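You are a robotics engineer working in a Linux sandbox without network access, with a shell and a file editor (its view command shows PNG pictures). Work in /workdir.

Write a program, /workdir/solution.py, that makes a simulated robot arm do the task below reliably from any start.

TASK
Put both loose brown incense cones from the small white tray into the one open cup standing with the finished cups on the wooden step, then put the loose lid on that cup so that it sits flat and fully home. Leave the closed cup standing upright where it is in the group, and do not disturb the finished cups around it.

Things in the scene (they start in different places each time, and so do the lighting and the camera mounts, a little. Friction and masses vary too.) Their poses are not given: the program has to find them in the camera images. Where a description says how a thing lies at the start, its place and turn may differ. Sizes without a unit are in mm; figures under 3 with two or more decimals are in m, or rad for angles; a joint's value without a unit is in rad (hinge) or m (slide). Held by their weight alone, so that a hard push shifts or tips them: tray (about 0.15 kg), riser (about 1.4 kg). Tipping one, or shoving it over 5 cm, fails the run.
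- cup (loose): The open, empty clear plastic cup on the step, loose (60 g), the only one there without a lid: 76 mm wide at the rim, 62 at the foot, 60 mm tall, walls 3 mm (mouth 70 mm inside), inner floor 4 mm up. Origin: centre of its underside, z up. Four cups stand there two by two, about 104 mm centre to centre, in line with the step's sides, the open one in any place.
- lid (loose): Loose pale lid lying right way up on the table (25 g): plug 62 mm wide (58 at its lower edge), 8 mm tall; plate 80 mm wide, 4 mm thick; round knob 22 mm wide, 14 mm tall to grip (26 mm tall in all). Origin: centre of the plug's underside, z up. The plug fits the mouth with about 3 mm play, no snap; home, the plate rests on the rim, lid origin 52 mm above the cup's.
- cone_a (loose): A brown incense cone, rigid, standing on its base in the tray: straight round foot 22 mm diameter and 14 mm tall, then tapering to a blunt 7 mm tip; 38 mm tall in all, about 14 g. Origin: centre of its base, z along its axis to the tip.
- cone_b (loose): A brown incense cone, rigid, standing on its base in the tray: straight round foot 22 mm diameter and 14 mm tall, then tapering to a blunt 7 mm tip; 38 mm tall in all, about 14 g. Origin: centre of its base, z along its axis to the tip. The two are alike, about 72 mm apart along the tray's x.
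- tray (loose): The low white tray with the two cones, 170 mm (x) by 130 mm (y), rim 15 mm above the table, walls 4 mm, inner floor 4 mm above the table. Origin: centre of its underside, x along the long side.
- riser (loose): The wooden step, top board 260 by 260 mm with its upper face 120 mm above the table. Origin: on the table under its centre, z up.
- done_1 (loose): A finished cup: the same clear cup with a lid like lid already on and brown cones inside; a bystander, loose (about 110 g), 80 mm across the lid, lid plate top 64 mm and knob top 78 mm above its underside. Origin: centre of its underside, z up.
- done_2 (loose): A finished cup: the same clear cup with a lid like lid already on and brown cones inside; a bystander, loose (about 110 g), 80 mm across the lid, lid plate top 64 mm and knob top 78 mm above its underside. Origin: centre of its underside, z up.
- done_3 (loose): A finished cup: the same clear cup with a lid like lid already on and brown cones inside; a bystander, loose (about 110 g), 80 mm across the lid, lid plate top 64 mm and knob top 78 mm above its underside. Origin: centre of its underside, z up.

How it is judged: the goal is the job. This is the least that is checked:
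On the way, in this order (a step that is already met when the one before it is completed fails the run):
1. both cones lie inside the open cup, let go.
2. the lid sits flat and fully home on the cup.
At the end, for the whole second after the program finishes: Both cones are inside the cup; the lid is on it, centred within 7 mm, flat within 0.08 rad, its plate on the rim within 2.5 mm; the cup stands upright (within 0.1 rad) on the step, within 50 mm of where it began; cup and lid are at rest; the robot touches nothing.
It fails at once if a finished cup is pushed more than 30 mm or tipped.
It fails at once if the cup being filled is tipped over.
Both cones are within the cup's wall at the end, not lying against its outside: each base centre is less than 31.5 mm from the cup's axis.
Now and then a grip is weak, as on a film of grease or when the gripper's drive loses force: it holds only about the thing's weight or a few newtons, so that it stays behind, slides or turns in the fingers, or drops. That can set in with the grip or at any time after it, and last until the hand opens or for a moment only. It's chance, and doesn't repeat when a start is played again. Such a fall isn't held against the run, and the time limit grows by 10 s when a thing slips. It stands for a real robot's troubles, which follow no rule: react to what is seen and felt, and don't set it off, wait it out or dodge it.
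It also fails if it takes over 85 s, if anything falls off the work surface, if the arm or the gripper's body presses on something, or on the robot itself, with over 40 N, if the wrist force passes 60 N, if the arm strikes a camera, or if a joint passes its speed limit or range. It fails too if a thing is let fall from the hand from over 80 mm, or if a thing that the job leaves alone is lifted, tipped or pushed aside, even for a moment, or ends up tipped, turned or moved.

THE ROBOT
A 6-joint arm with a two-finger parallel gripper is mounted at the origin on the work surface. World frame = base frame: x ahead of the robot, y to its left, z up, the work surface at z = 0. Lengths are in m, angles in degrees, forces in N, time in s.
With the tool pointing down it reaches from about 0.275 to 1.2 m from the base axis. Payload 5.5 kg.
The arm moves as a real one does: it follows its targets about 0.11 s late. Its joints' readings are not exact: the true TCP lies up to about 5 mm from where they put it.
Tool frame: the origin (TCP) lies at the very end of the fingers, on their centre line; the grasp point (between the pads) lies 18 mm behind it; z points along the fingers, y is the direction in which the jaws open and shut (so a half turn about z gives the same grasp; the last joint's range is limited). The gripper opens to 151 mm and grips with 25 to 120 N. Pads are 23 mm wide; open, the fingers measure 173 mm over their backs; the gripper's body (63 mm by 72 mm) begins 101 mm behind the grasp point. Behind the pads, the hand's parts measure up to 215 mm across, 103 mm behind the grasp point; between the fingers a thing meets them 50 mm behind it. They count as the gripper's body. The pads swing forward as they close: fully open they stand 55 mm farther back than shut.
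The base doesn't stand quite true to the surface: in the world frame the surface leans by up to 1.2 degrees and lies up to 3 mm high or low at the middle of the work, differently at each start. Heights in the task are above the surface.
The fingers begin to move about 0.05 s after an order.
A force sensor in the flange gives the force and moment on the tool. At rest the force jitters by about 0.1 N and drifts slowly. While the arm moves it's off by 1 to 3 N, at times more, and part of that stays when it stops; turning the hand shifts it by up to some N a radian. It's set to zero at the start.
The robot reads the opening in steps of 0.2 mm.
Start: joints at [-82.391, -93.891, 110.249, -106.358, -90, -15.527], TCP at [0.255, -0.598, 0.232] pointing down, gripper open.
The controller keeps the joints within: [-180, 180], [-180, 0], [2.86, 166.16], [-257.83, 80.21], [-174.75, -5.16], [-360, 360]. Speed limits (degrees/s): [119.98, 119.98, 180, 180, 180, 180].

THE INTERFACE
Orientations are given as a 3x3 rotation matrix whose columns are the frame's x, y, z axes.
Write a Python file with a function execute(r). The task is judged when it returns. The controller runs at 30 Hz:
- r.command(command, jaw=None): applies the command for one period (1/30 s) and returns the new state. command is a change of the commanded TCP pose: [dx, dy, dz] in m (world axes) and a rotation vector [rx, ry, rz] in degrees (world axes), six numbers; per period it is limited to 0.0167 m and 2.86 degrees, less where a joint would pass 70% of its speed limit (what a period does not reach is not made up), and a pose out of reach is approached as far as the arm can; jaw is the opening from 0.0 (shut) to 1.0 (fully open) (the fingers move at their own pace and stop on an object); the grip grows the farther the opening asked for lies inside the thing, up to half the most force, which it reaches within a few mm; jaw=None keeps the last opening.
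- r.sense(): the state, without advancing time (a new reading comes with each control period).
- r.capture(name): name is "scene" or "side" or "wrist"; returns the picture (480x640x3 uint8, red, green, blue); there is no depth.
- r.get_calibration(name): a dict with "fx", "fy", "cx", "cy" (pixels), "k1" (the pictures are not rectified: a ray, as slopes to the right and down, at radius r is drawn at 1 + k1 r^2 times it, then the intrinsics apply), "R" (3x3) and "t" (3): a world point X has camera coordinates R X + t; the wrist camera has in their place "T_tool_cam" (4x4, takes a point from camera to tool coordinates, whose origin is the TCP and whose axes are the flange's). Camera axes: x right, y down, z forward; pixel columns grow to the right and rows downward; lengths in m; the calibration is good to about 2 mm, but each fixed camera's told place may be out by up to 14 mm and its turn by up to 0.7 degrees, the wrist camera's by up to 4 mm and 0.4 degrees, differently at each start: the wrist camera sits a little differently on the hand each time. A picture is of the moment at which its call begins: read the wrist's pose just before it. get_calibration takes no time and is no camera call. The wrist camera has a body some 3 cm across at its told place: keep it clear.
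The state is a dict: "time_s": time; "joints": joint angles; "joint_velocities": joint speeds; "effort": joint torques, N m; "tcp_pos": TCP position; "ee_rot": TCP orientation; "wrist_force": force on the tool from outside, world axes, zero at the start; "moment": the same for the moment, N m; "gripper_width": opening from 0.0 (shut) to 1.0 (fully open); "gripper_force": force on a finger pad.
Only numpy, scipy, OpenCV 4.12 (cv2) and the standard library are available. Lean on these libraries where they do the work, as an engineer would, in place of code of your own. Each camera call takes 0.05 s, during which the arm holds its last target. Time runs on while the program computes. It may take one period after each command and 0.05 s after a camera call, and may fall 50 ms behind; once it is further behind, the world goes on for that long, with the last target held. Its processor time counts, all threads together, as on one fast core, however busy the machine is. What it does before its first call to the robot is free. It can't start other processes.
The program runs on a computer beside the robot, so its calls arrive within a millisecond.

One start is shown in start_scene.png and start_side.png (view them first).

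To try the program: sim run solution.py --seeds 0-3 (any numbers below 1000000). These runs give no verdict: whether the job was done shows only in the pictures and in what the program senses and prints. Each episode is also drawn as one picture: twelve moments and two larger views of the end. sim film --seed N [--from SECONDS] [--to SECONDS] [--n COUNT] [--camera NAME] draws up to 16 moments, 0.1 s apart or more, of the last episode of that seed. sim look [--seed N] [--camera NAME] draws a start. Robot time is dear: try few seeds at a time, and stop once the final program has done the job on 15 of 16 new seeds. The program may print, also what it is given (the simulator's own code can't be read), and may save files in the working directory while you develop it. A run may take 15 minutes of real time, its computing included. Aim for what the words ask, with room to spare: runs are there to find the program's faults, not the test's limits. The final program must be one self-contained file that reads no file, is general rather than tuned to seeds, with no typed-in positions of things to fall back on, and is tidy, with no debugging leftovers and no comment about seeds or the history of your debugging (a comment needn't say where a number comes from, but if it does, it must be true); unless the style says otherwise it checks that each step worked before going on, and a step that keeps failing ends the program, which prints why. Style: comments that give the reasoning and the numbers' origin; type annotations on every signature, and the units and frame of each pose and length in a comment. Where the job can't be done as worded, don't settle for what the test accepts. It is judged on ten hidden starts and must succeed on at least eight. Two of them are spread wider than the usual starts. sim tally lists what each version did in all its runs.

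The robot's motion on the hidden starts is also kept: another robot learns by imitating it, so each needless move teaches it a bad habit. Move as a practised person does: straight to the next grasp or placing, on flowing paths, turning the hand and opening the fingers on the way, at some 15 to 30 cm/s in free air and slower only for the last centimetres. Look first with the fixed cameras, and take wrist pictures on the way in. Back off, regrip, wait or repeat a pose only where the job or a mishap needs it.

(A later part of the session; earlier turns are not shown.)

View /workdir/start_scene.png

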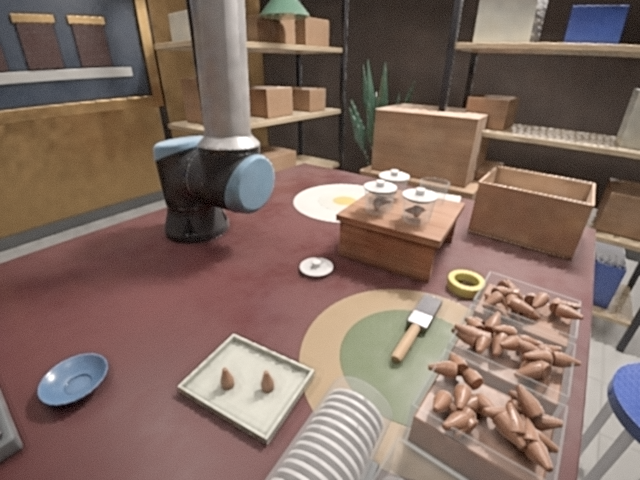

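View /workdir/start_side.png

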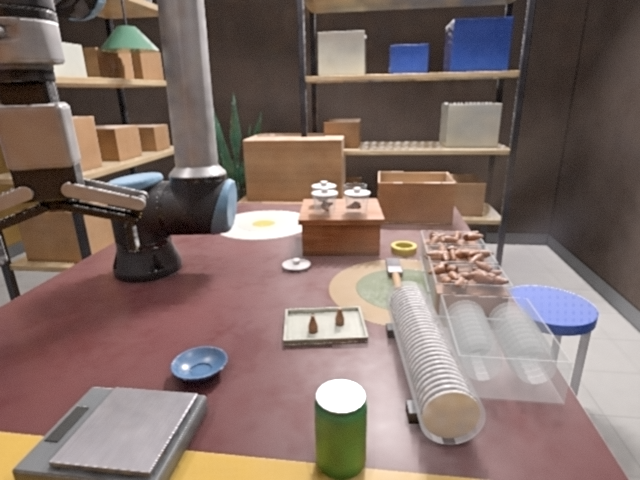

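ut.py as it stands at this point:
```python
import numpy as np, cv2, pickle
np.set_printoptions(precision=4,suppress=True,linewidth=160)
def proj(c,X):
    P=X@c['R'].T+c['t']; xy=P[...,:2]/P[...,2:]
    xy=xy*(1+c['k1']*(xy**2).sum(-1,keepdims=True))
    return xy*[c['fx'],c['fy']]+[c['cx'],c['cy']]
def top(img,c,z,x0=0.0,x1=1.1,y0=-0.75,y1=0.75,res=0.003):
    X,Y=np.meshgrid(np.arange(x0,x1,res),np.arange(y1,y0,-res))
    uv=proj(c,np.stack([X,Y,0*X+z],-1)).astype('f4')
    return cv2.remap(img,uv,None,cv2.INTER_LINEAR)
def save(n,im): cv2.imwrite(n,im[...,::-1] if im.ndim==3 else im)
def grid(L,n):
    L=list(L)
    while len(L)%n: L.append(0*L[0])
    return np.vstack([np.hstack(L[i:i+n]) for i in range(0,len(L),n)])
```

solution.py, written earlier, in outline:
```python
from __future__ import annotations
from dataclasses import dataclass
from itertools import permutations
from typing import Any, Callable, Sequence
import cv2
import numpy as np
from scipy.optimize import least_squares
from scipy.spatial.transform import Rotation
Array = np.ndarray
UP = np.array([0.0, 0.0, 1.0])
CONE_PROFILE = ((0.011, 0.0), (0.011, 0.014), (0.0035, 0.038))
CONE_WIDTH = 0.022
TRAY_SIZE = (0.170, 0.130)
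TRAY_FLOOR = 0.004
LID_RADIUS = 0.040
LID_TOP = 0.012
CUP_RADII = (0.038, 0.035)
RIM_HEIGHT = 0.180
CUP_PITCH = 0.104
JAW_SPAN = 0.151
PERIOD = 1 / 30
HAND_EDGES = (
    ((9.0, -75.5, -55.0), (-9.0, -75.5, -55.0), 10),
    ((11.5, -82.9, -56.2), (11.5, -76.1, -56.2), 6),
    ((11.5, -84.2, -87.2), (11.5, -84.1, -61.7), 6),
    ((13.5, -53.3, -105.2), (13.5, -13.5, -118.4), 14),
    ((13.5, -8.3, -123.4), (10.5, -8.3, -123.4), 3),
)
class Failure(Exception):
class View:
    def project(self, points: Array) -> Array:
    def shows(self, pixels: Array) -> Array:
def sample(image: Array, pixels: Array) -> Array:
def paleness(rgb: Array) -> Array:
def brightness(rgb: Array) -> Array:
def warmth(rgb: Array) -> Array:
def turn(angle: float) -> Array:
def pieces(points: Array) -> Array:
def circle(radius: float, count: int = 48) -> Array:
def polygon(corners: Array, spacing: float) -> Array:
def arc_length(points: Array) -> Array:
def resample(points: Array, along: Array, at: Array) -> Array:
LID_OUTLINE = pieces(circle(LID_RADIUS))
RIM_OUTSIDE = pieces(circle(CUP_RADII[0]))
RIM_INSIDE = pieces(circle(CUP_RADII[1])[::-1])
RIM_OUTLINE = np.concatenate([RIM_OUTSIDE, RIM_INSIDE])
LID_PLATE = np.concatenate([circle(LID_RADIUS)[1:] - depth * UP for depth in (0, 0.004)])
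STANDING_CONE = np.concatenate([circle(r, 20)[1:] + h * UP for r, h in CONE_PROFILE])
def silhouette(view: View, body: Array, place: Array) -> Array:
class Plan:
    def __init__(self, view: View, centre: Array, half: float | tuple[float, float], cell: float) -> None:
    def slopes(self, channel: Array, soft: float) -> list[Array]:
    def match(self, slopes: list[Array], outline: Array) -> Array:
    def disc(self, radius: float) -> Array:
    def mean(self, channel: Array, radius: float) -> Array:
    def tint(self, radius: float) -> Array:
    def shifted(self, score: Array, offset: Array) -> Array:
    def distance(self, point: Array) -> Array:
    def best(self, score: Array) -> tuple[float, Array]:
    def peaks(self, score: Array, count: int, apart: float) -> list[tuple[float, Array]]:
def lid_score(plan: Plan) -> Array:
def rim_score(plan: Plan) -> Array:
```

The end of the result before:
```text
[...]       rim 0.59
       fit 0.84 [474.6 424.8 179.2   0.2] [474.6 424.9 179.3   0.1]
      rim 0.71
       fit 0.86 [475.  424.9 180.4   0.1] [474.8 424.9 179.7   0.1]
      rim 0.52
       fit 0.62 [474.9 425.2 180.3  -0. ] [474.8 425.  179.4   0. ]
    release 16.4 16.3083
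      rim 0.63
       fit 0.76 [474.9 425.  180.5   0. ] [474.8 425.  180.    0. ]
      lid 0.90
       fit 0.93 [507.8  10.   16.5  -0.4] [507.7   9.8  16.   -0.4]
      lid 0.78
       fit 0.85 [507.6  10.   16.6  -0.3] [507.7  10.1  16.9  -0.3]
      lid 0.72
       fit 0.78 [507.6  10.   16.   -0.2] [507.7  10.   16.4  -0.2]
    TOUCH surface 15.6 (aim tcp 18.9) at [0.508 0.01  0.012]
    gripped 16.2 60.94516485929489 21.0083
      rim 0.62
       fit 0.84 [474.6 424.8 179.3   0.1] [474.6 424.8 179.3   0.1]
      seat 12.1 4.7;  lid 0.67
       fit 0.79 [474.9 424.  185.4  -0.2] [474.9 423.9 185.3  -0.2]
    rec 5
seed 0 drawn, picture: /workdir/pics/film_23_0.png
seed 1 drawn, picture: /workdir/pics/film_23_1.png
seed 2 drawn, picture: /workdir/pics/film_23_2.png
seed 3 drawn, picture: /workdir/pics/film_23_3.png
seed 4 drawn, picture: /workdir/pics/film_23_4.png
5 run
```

```bash
cd /workdir; cat > rp.py <<'E'
from ut import *
import solution as S, io, contextlib
class R:
    def __init__(s,n): s.pics,s.log=pickle.load(open(f'runs/r{n}.pkl','rb')); s.k=0
    def sense(s): return s.pics[s.k][1]
    def capture(s,n): return s.pics[s.k][2] if n=='wrist' else [p for p in s.pics if p[0]==n][0][2]
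    def get_calibration(s,n): return [p for p in s.pics if p[0]==n][0][3]
def quiet(): return contextlib.redirect_stdout(io.StringIO())
E
cat > t2.py <<'E'
from rp import *
truth={1:(5.7,5.7),2:(4.4,3.1),4:(-1.3,-1.4),3:(2.5,4.3),5:(9.1,8.3)}
L=[]
for n,tr in truth.items():
    r=R(n)
    with quiet(): j=S.Job(r)
    out=[]
    for k in (3,4,5,10,11,12):
        r.k=k; v=j.arm.wrist_view(); mid=np.mean([c.place for c in j.cones],0); mid[2]=.015
        plan=S.Plan(v,mid,.15,.002); sl=plan.slopes(S.paleness(plan.rgb),.025)
        rim=S.polygon(np.array([[1,-1,0],[1,1,0],[-1,1,0],[-1,-1,0]])*(.17,.13,0)/2,.006)
        (sc,p),a=max(((plan.best(plan.match(sl,rim@S.turn(a).T)),a) for a in np.radians(np.arange(0,180,1))),key=lambda x:x[0][0])
        t=S.Track(p,.02)
        with quiet(): ok=t.add(v,S.paleness,rim@S.turn(a).T,p,(5,2),.3)
        out.append(round(t.place[2]*1e3-11-np.mean(tr),1) if ok else None)
    print(n,'tray',out)
    for name,ch in (('warm',S.warmth),('mix',lambda x:S.warmth(x)-S.paleness(x)),('diff',lambda x:(x[...,0]-x[...,2])/100)):
        with quiet():
            r.k=0; j=S.Job(r); w=S.warmth
            r.k=3; j.see_cones(j.cones); cs=[S.Track(c.place) for c in j.cones]
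            for c,ks in zip(cs,((3,4,5),(10,11,12))):
                for k in ks:
                    r.k=k; v=j.arm.wrist_view(); c.add(v,ch,S.silhouette(v,S.STANDING_CONE,c.place),c.place,(8,3),.6)
        print('   ',name,[round(c.place[2]*1e3-t,1) for c,t in zip(cs,tr)])
    for k in (6,13):
        r.k=k; v=j.arm.wrist_view(); s=r.sense(); im=cv2.resize(v.image[200:330,270:400],None,fx=3,fy=3,interpolation=cv2.INTER_CUBIC); im=(255*(im/255.)**.6).astype('u1')
        P=np.array([[x,y,-.0008] for x in(.0115,-.0115) for y in(-.0215,-.011,.011,.0215)])@s['ee_rot'].T+s['tcp_pos']
        for q in v.project(P): cv2.circle(im,tuple(np.rint((q-(270,200))*3+1).astype(int)),2,(0,255,0),-1)
        L.append(im)
save('m.png',grid(L,5))
E
python3 t2.py
```

View /workdir/m.png

```text
1 tray [np.float64(-2.7), np.float64(-2.0), np.float64(-2.1), np.float64(-6.4), np.float64(-8.5), np.float64(-1.3)]
    warm [np.float64(-4.3), np.float64(-0.7)]
    mix [np.float64(-4.4), np.float64(-0.4)]
    diff [np.float64(-3.7), np.float64(0.7)]
2 tray [np.float64(-3.9), np.float64(-1.9), np.float64(5.3), np.float64(4.1), np.float64(10.3), np.float64(-2.1)]
    warm [np.float64(-4.1), np.float64(-0.1)]
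    mix [np.float64(-4.3), np.float64(-0.6)]
    diff [np.float64(-3.2), np.float64(-0.6)]
4 tray [np.float64(-1.3), np.float64(-4.2), np.float64(-2.8), np.float64(1.5), np.float64(-2.4), np.float64(1.3)]
    warm [np.float64(-2.8), np.float64(0.3)]
    mix [np.float64(-2.3), np.float64(-0.3)]
    diff [np.float64(-0.9), np.float64(0.5)]
3 tray [np.float64(1.5), np.float64(2.0), np.float64(-0.7), np.float64(-8.0), np.float64(-1.7), np.float64(0.4)]
    warm [np.float64(-2.4), np.float64(-1.2)]
    mix [np.float64(-2.7), np.float64(-0.9)]
    diff [np.float64(-1.3), np.float64(-0.2)]
5 tray [np.float64(-1.7), np.float64(-0.9), np.float64(0.1), np.float64(0.4), np.float64(-0.4), None]
    warm [np.float64(-4.7), np.float64(-0.7)]
    mix [np.float64(-5.1), np.float64(-0.8)]
    diff [np.float64(-4.2), np.float64(-0.9)]
```

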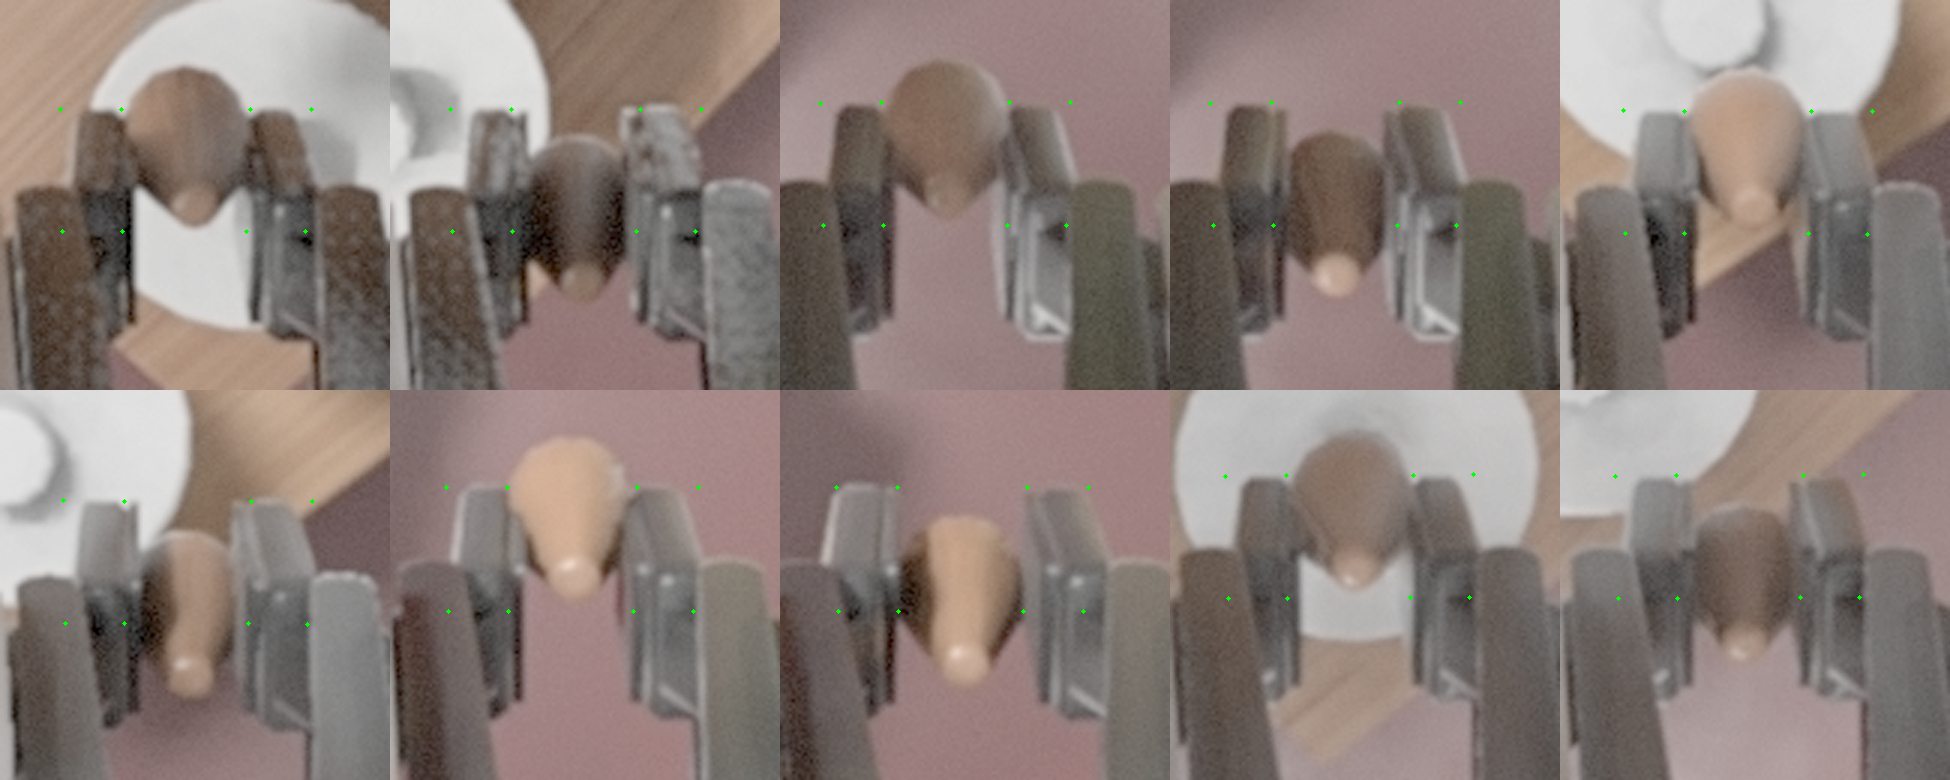

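```bash
cd /workdir; cat > dev_drop.py <<'E'
import sys; sys.path.insert(0,'/workdir')
import numpy as np, solution as S, dev
rng=np.random.default_rng()
class Lost(Exception): pass
def run(self):
    arm=self.arm
    for index in range(3):
        t=self.cones[index] if index<2 else self.lid
        yaw=S.bearing(t.place)
        def goal(): return t.place+(0.007 if index<2 else .0025)*S.UP
        def look():
            self.see_cones(self.cones[index:]) if index<2 else self.see_lid()
            return goal()
        arm.wait(1,.046)
        arm.travel(self.route(goal()),yaw,looks=[(.19,look),(.11,look),(.045,look)])
        arm.wait(11,.017); print('G',arm.width,arm.state['gripper_force'])
        path=self.route(self.cup.place+.02*S.UP,.015); L=S.arc_length(path)[-1]
        n=int(rng.uniform(*[(.08,.3),(.3,.8),(.1,.85)][index])*(L/.25+.3)*30); c=[0]
        def watch():
            c[0]+=1
            if c[0]==n: arm.robot.command(np.zeros(6)*0,.2) if 0 else setattr(arm,'jaw',.03)
            if c[0]==n+5: raise Lost
        st=arm.step; arm.jaw=None
        arm.step=lambda p,o=None: st(p,arm.jaw if o is None else o)
        try: arm.travel(path,S.bearing(self.cup.place),watch=watch)
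        except Lost: pass
        arm.step=st
        p=arm.target[:3].copy(); print('DROP',index,arm.tcp.round(3))
        arm.travel(np.array([p,np.append(p[:2],.25)+.001]),arm.target[3],last=.2); arm.wait(20,.046)
        arm.wrist_view(); arm.fixed_view('scene')
        arm.wait(20); arm.wrist_view()
S.Job.run=run
def execute(r): dev.execute(r)
E
sim run dev_drop.py --seeds 5-8 | grep -E "seed|DROP|G |rec|Error|peaks"; python3 -c "
from ut import *
L=[]
for n in range(6,10):
    pics,log=pickle.load(open(f'runs/r{n}.pkl','rb'))
    ks=[k for k,p in enumerate(pics) if p[0]=='scene'][1:]
    L+=[pics[k+1][2] for k in ks]+[pics[ks[-1]][2]]
save('m.png',cv2.resize(grid(L,4),None,fx=.78,fy=.78,interpolation=cv2.INTER_AREA))"
```

View /workdir/m.png

```text
seed 5: ran (18.49 s, 0.07 s of it while the program computed)
  peaks (forces smoothed over 0.04 s; joint_speed as a share of its limit): {'wrist_N': 8.83, 'joint_speed': 0.27}
    G 0.01814603448275862 40.98940449999645
    DROP 0 [ 0.426 -0.069  0.119]
    G 0.01814603448275862 39.47344892054389
    DROP 1 [0.474 0.03  0.164]
    G 0.01814603448275862 42.23428599536419
    DROP 2 [0.525 0.296 0.254]
    rec 6
seed 6: ran (17.95 s, 0.07 s of it while the program computed)
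  peaks (forces smoothed over 0.04 s; joint_speed as a share of its limit): {'wrist_N': 9.44, 'joint_speed': 0.27}
    G 0.01814603448275862 40.64465631614439
    DROP 0 [ 0.526 -0.156  0.09 ]
    G 0.01814603448275862 39.58595981585404
    DROP 1 [0.522 0.102 0.254]
    G 0.01814603448275862 40.42445093393326
    DROP 2 [0.478 0.135 0.249]
    rec 7
seed 7: ran (21.37 s, 0.08 s of it while the program computed)
  peaks (forces smoothed over 0.04 s; joint_speed as a share of its limit): {'wrist_N': 9.58, 'joint_speed': 0.33}
    G 0.01814603448275862 40.7875231053913
    DROP 0 [0.449 0.023 0.141]
    G 0.01814603448275862 36.672269552254875
    DROP 1 [0.467 0.349 0.255]
    G 0.01814603448275862 41.0456608235836
    DROP 2 [0.413 0.038 0.196]
    rec 8
seed 8: ran (18.56 s, 0.07 s of it while the program computed)
  peaks (forces smoothed over 0.04 s; joint_speed as a share of its limit): {'wrist_N': 9.87, 'joint_speed': 0.28}
    G 0.01814603448275862 39.66849976308822
    DROP 0 [0.519 0.017 0.057]
    G 0.01814603448275862 39.93452770540898
    DROP 1 [0.557 0.098 0.158]
    G 0.01814603448275862 38.86981442570686
    DROP 2 [ 0.433 -0.195  0.083]
    rec 9
seed 5 drawn, picture: /workdir/pics/film_27_5.png
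seed 6 drawn, picture: /workdir/pics/film_27_6.png
seed 7 drawn, picture: /workdir/pics/film_27_7.png
seed 8 drawn, picture: /workdir/pics/film_27_8.png
```

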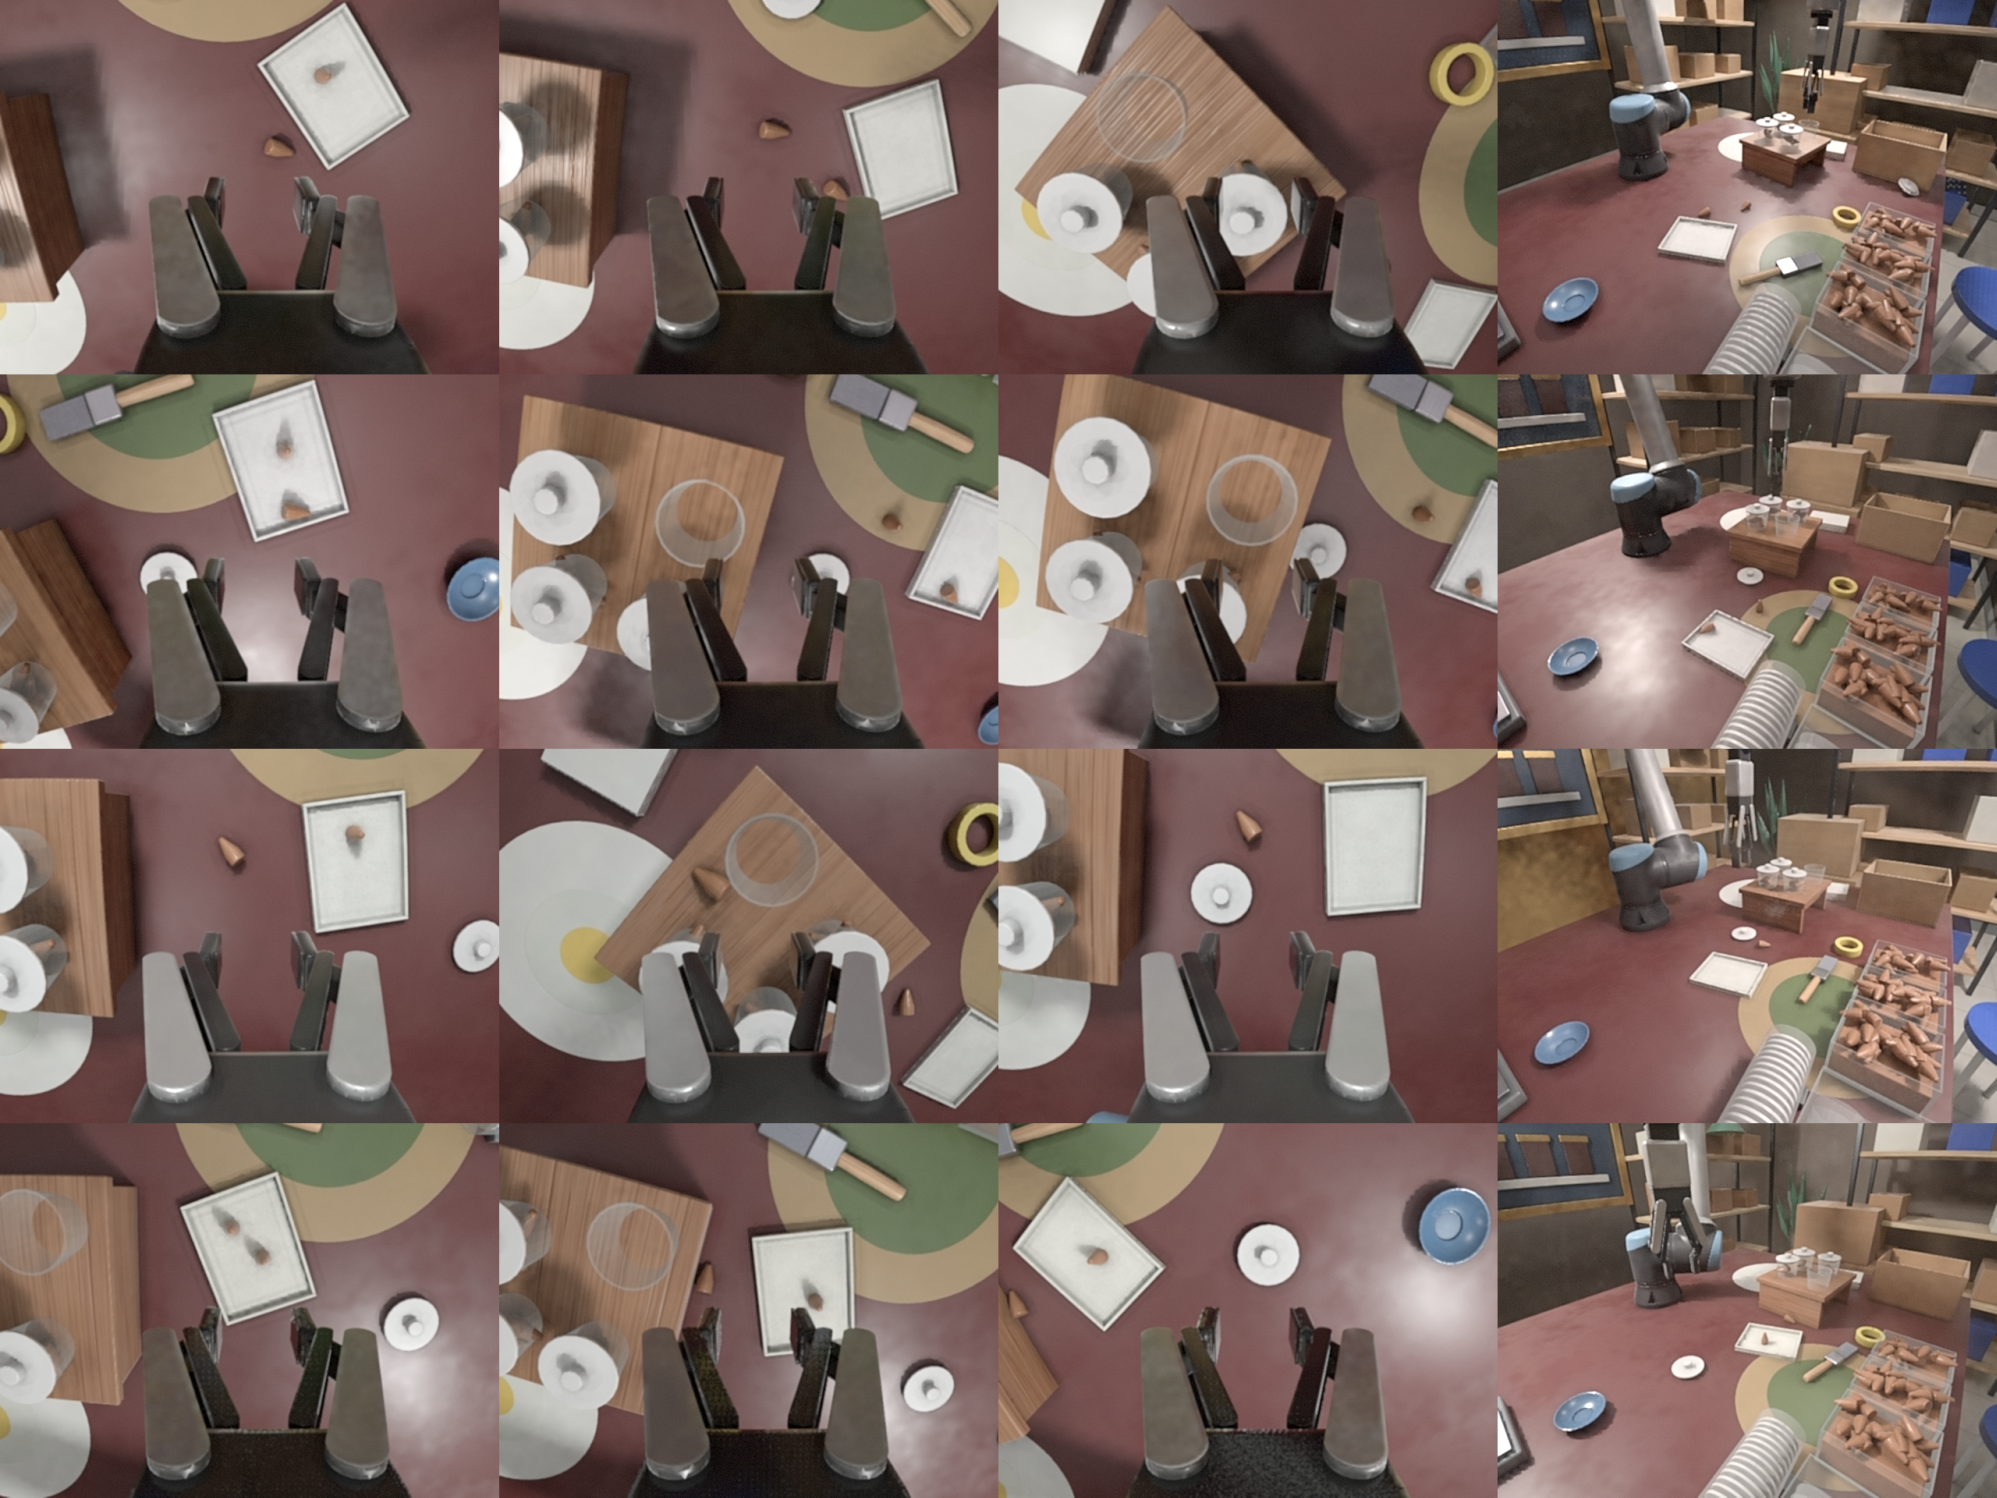

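```bash
cd /workdir; cat > cf.py <<'E'
from solution import *
def cone_body(axis):
    if axis is None: return STANDING_CONE
    lying=Rotation.from_euler("y",98,degrees=True).apply(STANDING_CONE-0.012*UP)+0.0115*UP
    return lying@turn(axis).T
def creases(plan,soft=0.02):
    logs=cv2.GaussianBlur(np.log(plan.rgb+10),(0,0),0.7)
    grey=logs.mean(axis=2,keepdims=True); logs=3*(logs-grey)+0.6*grey
    gx,gy=cv2.Sobel(logs,-1,1,0,scale=1/8),cv2.Sobel(logs,-1,0,1,scale=1/8)
    xx,yy,xy=(gx*gx).mean(2),(gy*gy).mean(2),(gx*gy).mean(2)
    scale=plan.seen/(xx+yy+np.float32(soft**2))
    return [(xx-yy)*scale,2*xy*scale]
def match2(plan,f,outline):
    cells=np.rint(outline.mean(axis=1)[:,:2]/plan.cell).astype(int)
    along=(outline[:,1]-outline[:,0]); a=2*(np.arctan2(along[:,1],along[:,0])+np.pi/2)
    half=np.abs(cells).max(); kernel=np.zeros((2*half+1,2*half+1,2),np.float32)
    np.add.at(kernel,(cells[:,1]+half,cells[:,0]+half),np.c_[np.cos(a),np.sin(a)]/len(a))
    return sum(cv2.filter2D(f[i],-1,kernel[...,i],borderType=cv2.BORDER_CONSTANT) for i in(0,1))
def brown(plan):
    hsv=cv2.cvtColor(plan.rgb,cv2.COLOR_RGB2HSV)
    return plan.mean(((hsv[...,0]>7)&(hsv[...,0]<33)&(hsv[...,1]>.17)&plan.seen).astype('f4'),.007)
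def flat(view,body,place):
    p=body+place; q=view.pos+(p-view.pos)*((place[2]+.011-view.pos[2])/(p[:,2:]-view.pos[2]))-place-.011*UP
    return polygon(q[cv2.convexHull(q[:,:2].astype('f4'),returnPoints=False)[:,0]],.001)
def pose(view,place,half=.014):
    plan=Plan(view,place+.011*UP,half+.035,.001); f=creases(plan,.015); g=brown(plan)*(plan.distance(place)<half)
    res=[(*plan.best(match2(plan,f,flat(view,cone_body(a),place))*g),a) for a in [None,*np.radians(np.arange(0,360,15))]]
    s,p,a=max(res,key=lambda x:x[0]); return s,p-.011*UP,a,res[0][0],max(r[0] for r in res[1:])
def spot(view,centre,half,count=5):
    plan=Plan(view,centre+.011*UP,half,.002); f=creases(plan,.025)
    sc=np.max([match2(plan,f,flat(view,cone_body(a),view.pos*(1,1,0)+centre*UP)) for a in [None,*np.radians(np.arange(0,360,30))]],0)*brown(plan)
    return [(v,*pose(view,p-.011*UP)) for v,p in plan.peaks(sc,count,.02)]
E
cat > t3.py <<'E'
from rp import *
from cf import *
import time
def draw(im,v,res,col):
    for c,s,p,a,s0,s1 in res:
        px=v.project(cone_body(a)+p); h=cv2.convexHull(px.astype('f4')).astype(int)
        if s>.15:
            cv2.polylines(im,[h],True,col,1); cv2.putText(im,'%.2f %s'%(s,'S' if a is None else 'L'),tuple(h[0,0]+(3,0)),0,.5,col,2 if s>.3 else 1)
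L=[]
for n in range(6,10):
    r=R(n)
    with quiet(): j=S.Job(r)
    ks=[k for k,p in enumerate(r.pics) if p[0]=='scene'][1:]
    for k in ks:
        r.k=k+1; v=j.arm.wrist_view(); im=v.image.copy(); t=time.process_time()
        for z,col in((0.0,(0,255,0)),(.122,(0,255,255))):
            res=spot(v,v.pos*(1,1,0)+z*UP,.25 if z==0 else .2); draw(im,v,res,col)
            print(n,k,z,[np.round([x[0],x[4],x[5]],2).tolist() for x in res[:3]])
        L.append(im[:330]); 
print(time.process_time()-t)
save('m.png',grid(L,3))
L=[]
for n in range(0,6):
    r=R(n)
    with quiet():
        j=S.Job(r)
        for r.k in(6,7,8): j.see_cup()
    for r.k in (7,9,14,16,20):
        v=j.arm.wrist_view(); im=v.image.copy(); c=j.cup.place-.054*UP
        res=spot(v,c,.06,4); res=[x for x in res if np.linalg.norm(x[2]-c)<.024]; draw(im,v,res,(0,255,0))
        u=v.project(c).astype(int); L.append(cv2.resize(cv2.getRectSubPix(im,(160,130),tuple(map(float,u))),None,fx=2,fy=2))
save('m2.png',grid(L,5))
E
python3 t3.py
```

View /workdir/m.png

View /workdir/m2.png

```text
6 7 0.0 [[0.81, 0.53, 0.85], [0.8, 0.83, 0.61], [0.17, 0.32, 0.52]]
6 7 0.122 [[0.56, 0.57, 0.59], [0.48, 0.35, 0.32], [0.1, 0.25, 0.53]]
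6 13 0.0 [[0.78, 0.55, 0.83], [0.56, 0.29, 0.56], [0.5, 0.34, 0.5]]
6 13 0.122 [[0.6, 0.56, 0.61], [0.58, 0.32, 0.64], [0.56, 0.38, 0.55]]
6 19 0.0 [[0.55, 0.3, 0.51], [0.53, 0.26, 0.58], [0.44, 0.36, 0.42]]
6 19 0.122 [[0.58, 0.18, 0.55], [0.46, 0.34, 0.54], [0.46, 0.15, 0.43]]
7 7 0.0 [[0.74, 0.58, 0.76], [0.58, 0.65, 0.39], [0.49, 0.39, 0.56]]
7 7 0.122 [[0.57, 0.51, 0.57], [0.39, 0.24, 0.48], [0.3, 0.09, 0.44]]
7 13 0.0 [[0.76, 0.82, 0.59], [0.58, 0.3, 0.51], [0.54, 0.42, 0.59]]
7 13 0.122 [[0.81, 0.45, 0.4], [0.51, 0.11, 0.45], [0.5, 0.28, 0.5]]
7 19 0.0 [[0.58, 0.46, 0.52], [0.5, 0.4, 0.6], [0.5, 0.4, 0.52]]
7 19 0.122 [[0.73, 0.48, 0.43], [0.57, 0.41, 0.5], [0.53, 0.3, 0.53]]
8 7 0.0 [[0.74, 0.8, 0.58], [0.68, 0.51, 0.88], [0.46, 0.37, 0.56]]
8 7 0.122 [[0.55, 0.33, 0.37], [0.54, 0.5, 0.66], [0.48, 0.33, 0.54]]
8 13 0.0 [[0.61, 0.44, 0.58], [0.49, 0.31, 0.58], [0.46, 0.3, 0.54]]
8 13 0.122 [[0.55, 0.47, 0.64], [0.44, 0.14, 0.46], [0.41, 0.3, 0.41]]
8 19 0.0 [[0.65, 0.5, 0.86], [0.46, 0.41, 0.5], [0.43, 0.27, 0.58]]
8 19 0.122 [[0.56, 0.35, 0.61], [0.5, 0.53, 0.7], [0.49, 0.32, 0.52]]
9 7 0.0 [[0.78, 0.76, 0.53], [0.76, 0.8, 0.6], [0.43, 0.31, 0.51]]
9 7 0.122 [[0.5, 0.44, 0.56], [0.45, 0.16, 0.48], [0.45, 0.35, 0.5]]
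9 13 0.0 [[0.76, 0.5, 0.82], [0.55, 0.5, 0.67], [0.48, 0.36, 0.63]]
9 13 0.122 [[0.62, 0.54, 0.63], [0.54, 0.4, 0.61], [0.5, 0.47, 0.5]]
9 19 0.0 [[0.69, 0.9, 0.6], [0.32, 0.32, 0.52], [0.26, 0.27, 0.47]]
9 19 0.122 [[0.61, 0.39, 0.33], [0.25, 0.13, 0.33], [0.15, 0.07, 0.29]]
1.2246894479999995
```

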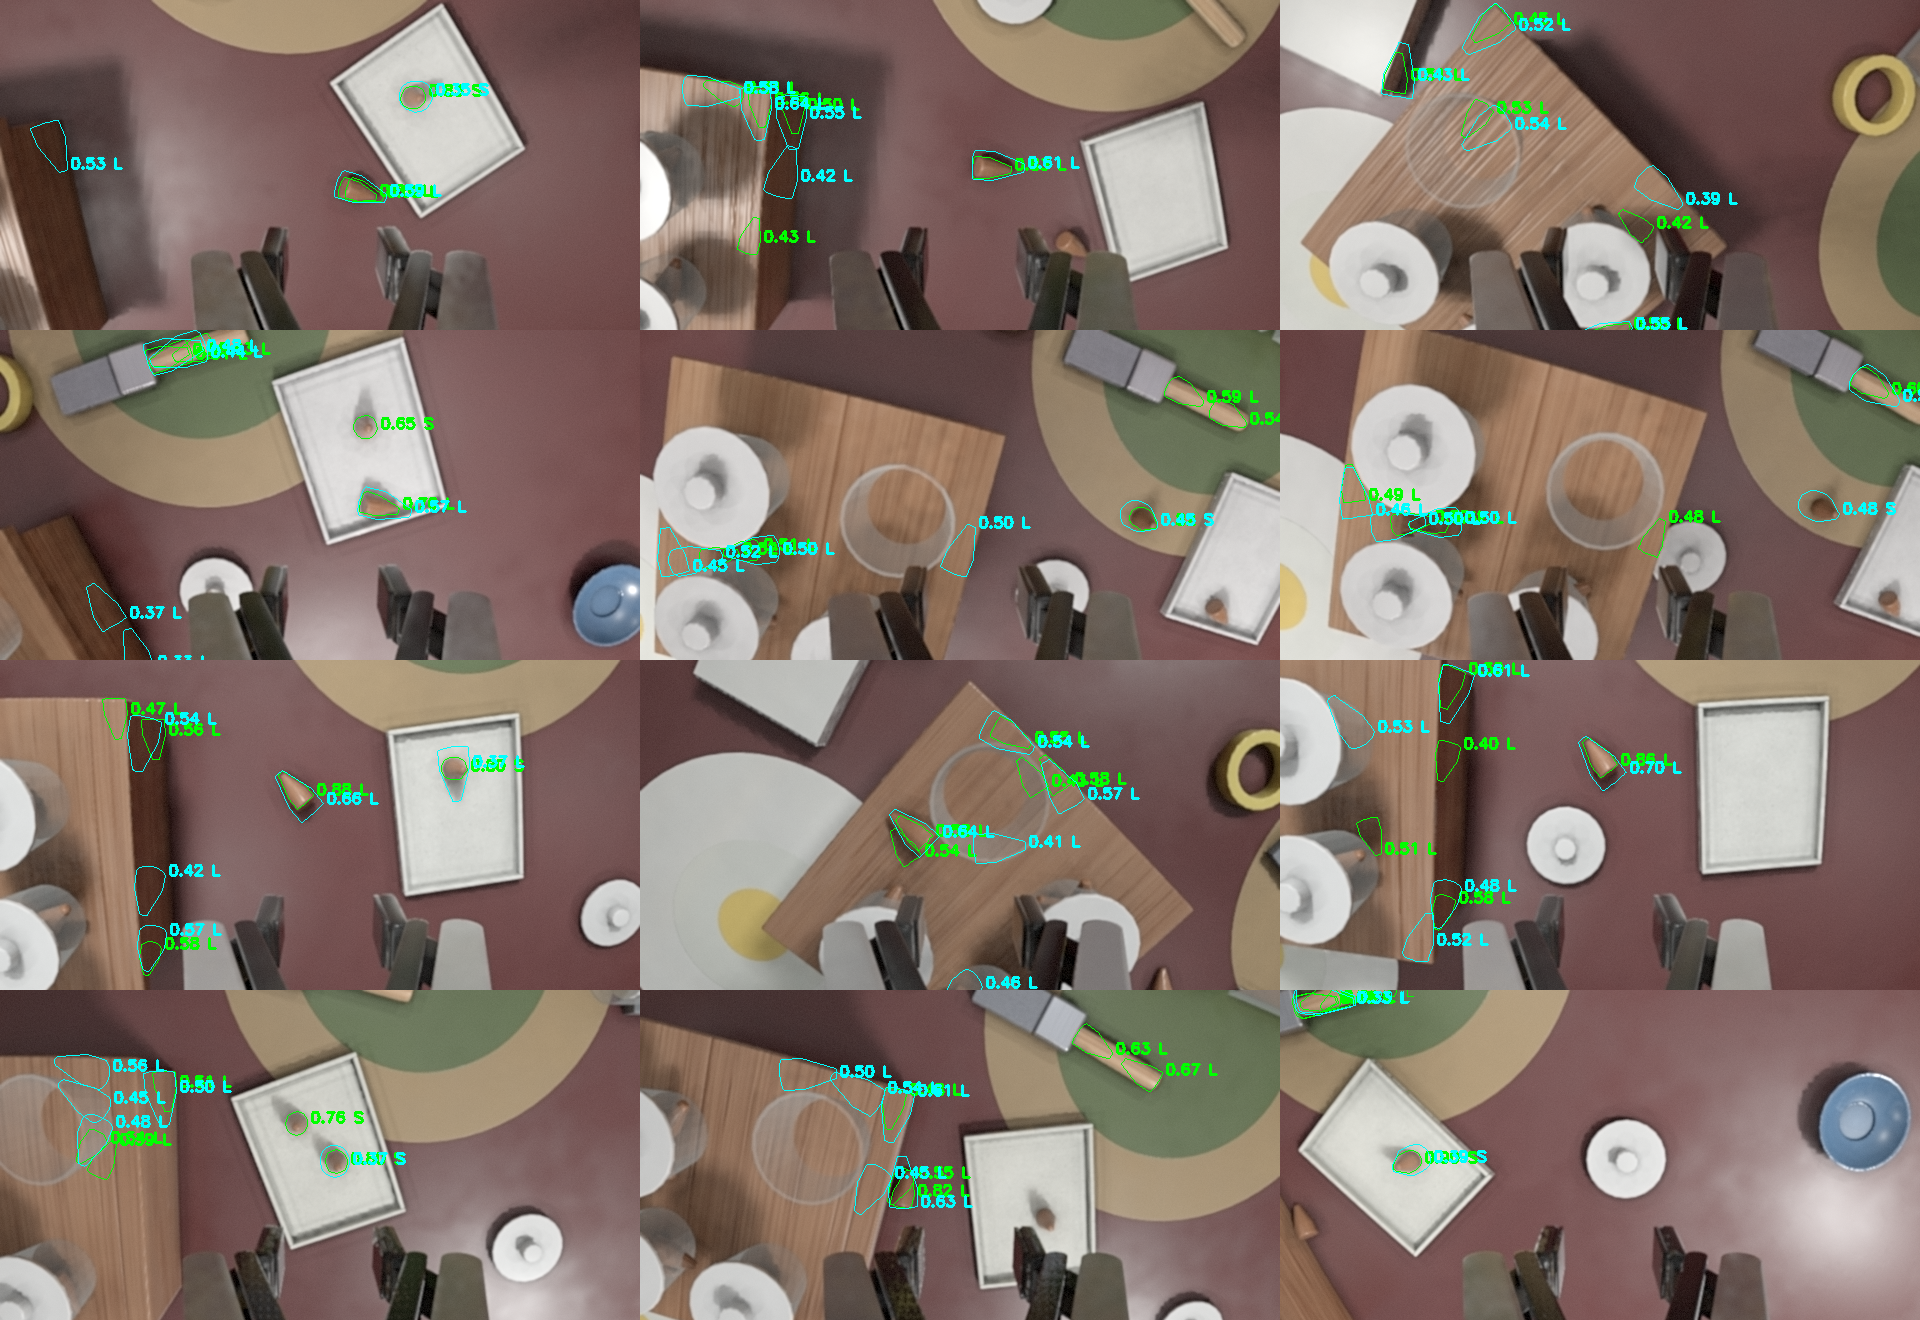

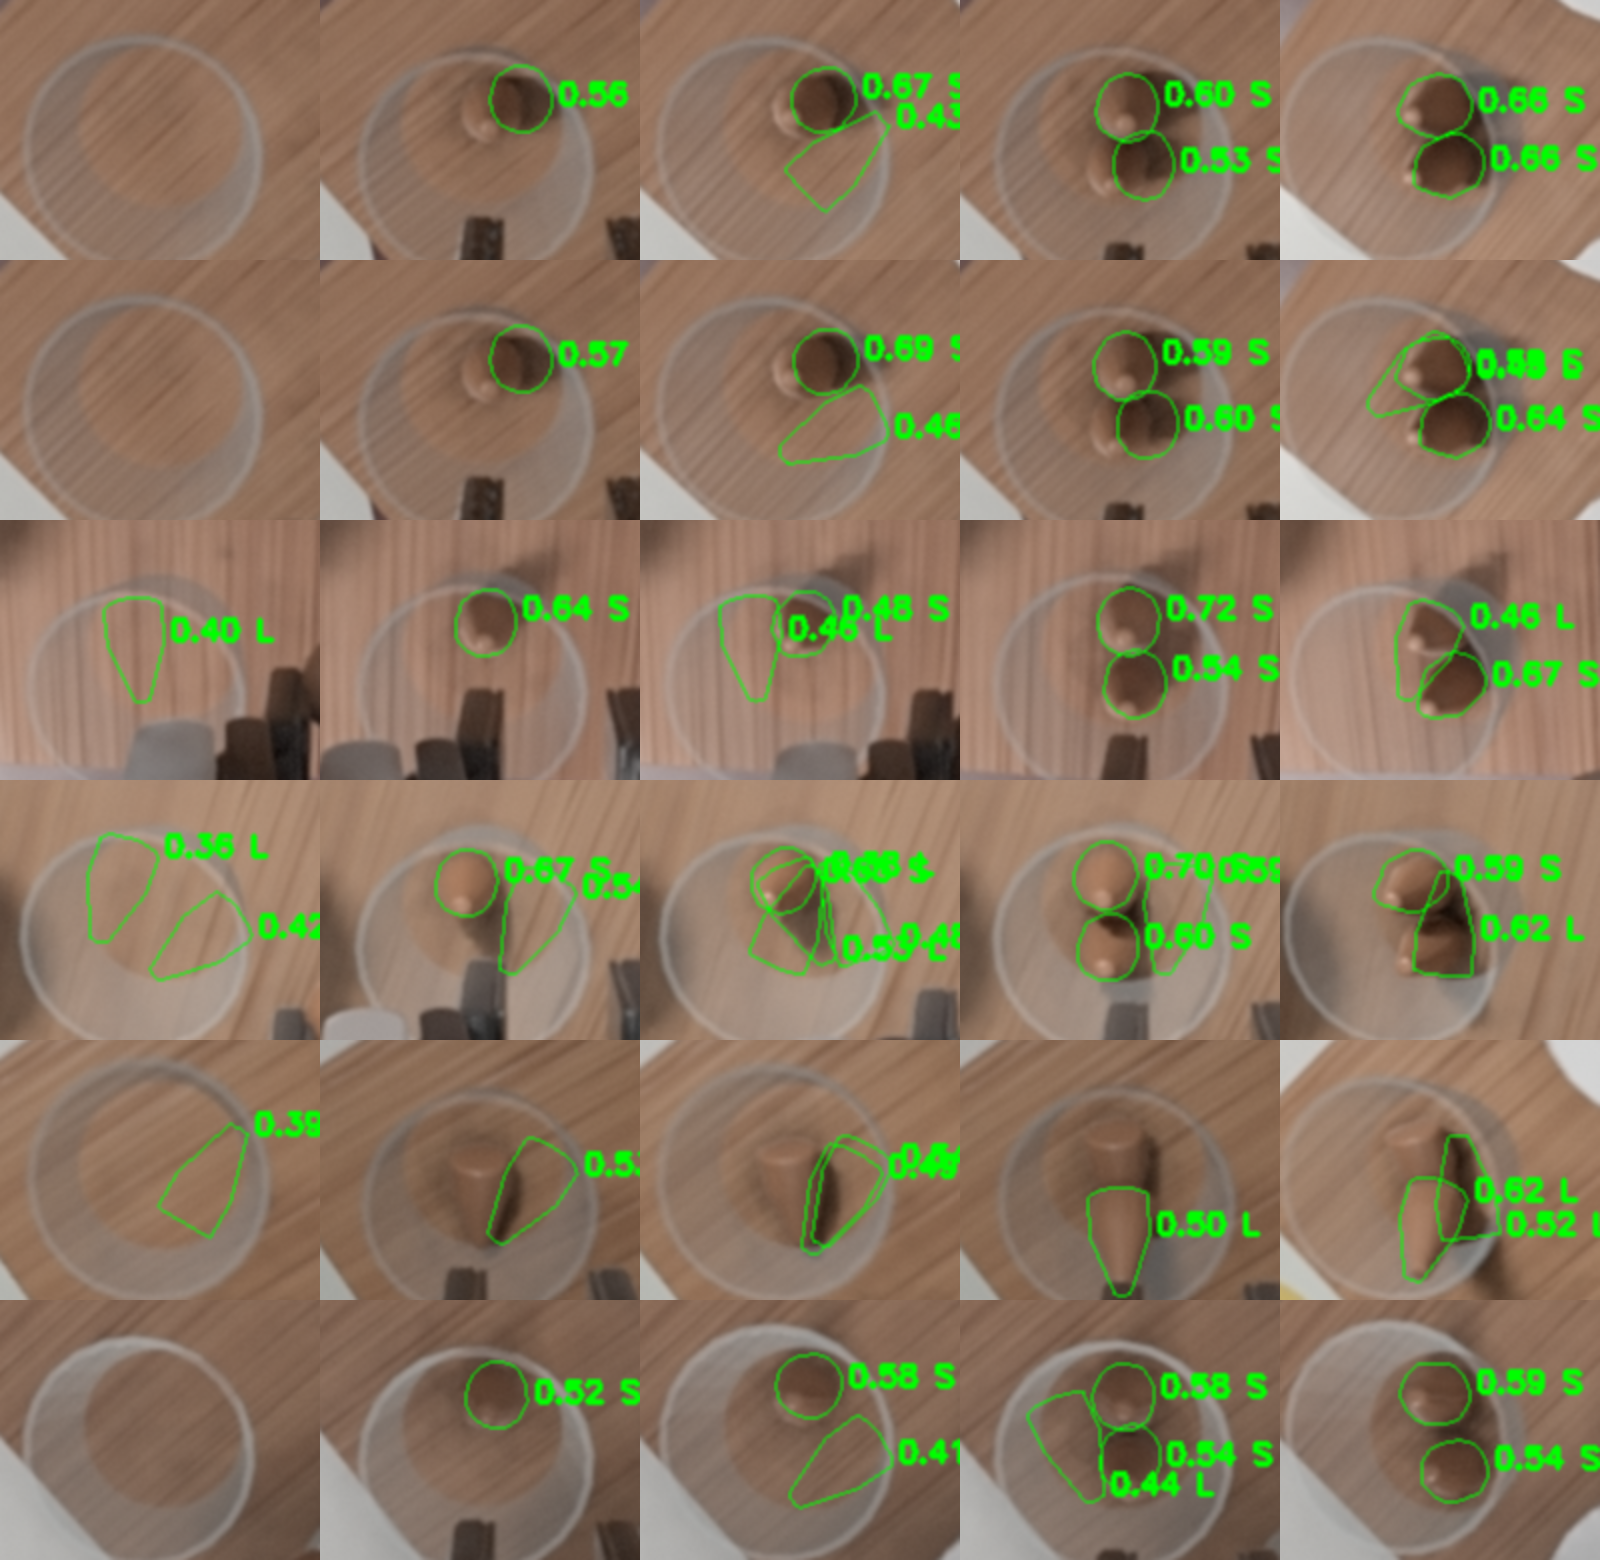

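```bash
cd /workdir; sim film --seed 2 --from 8.9 --to 10.0 --n 12 --camera wrist; cat > dev_deep.py <<'E'
import sys; sys.path.insert(0,'/workdir')
import numpy as np, solution as S, dev
def run(self):
    arm=self.arm; t=self.cones[0]; yaw=S.bearing(t.place)
    def goal(): return t.place+.009*S.UP-.0065*S.heading(yaw)
    def look(): self.see_cones(self.cones); return goal()
    arm.wait(1,.046)
    arm.travel(self.route(goal()),yaw,looks=[(.19,look),(.11,look),(.045,look)]); arm.wait(11,.017)
    cy=S.bearing(self.cup.place)
    def drop(): return self.cup.place-.015*S.UP+.006*S.heading(cy)
    def l2(): self.see_cup(); return drop()
    arm.travel(self.route(drop()),cy,looks=[(.19,l2),(.12,l2),(.06,l2)]); arm.wait(6)
    b=arm.state['wrist_force'].copy(); c=self.cup.place.copy()
    for i in range(70):
        arm.step(arm.target-[0,0,.0005,0]); f=arm.state['wrist_force']-b
        if i%5==0 or f[2]>1.5: print('D',round((c[2]-arm.tcp[2])*1e3,1),f.round(1))
        if f[2]>2: break
    arm.step(np.append(arm.tcp+.001*S.UP,cy)); arm.wait(4); arm.wrist_view(); arm.wait(8,.025)
    p=arm.target[:3]; arm.travel(np.array([p,p+.13*S.UP]),cy); arm.wait(5); self.cup.marks=self.cup.marks[:1]; self.see_cup(); print('moved',(self.cup.place-c)*1e3)
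S.Job.run=run
def execute(r): dev.execute(r)
E
cp pics/$(ls -t pics | head -1) f.png; sim run dev_deep.py --seeds 2 | grep -E "seed|D |moved|Error|peaks"
```

View /workdir/f.png

```text
picture: /workdir/pics/part_0_2.png
seed 2: ran (12.22 s, 0.07 s of it while the program computed)
  peaks (forces smoothed over 0.04 s; joint_speed as a share of its limit): {'wrist_N': 9.2, 'joint_speed': 0.35}
    D 15.0 [-0.  -0.   0.3]
    D 16.5 [0.2 0.1 0.6]
    D 19.0 [-0.8 -0.3  0.1]
    D 21.5 [-0.1 -0.   0. ]
    D 24.0 [-0.3 -0.4  0.2]
    D 26.5 [-0.3 -0.   0.2]
    D 29.0 [-0.1 -0.2  0.4]
    D 31.5 [ 0.1 -0.3  0.4]
    D 34.0 [ 0.  -0.1  0. ]
    D 36.5 [ 0.5 -0.4  0.2]
    D 39.0 [ 0.2 -0.4  0.1]
    D 41.5 [ 0.3 -0.6  0.1]
    D 44.0 [ 0.  -0.2  0.2]
    D 46.5 [ 0.2 -0.7 -0.1]
    D 48.0 [-0.4 -0.8  2.7]
    moved [0. 0. 0.]
seed 2 drawn, picture: /workdir/pics/film_28_2.png
```

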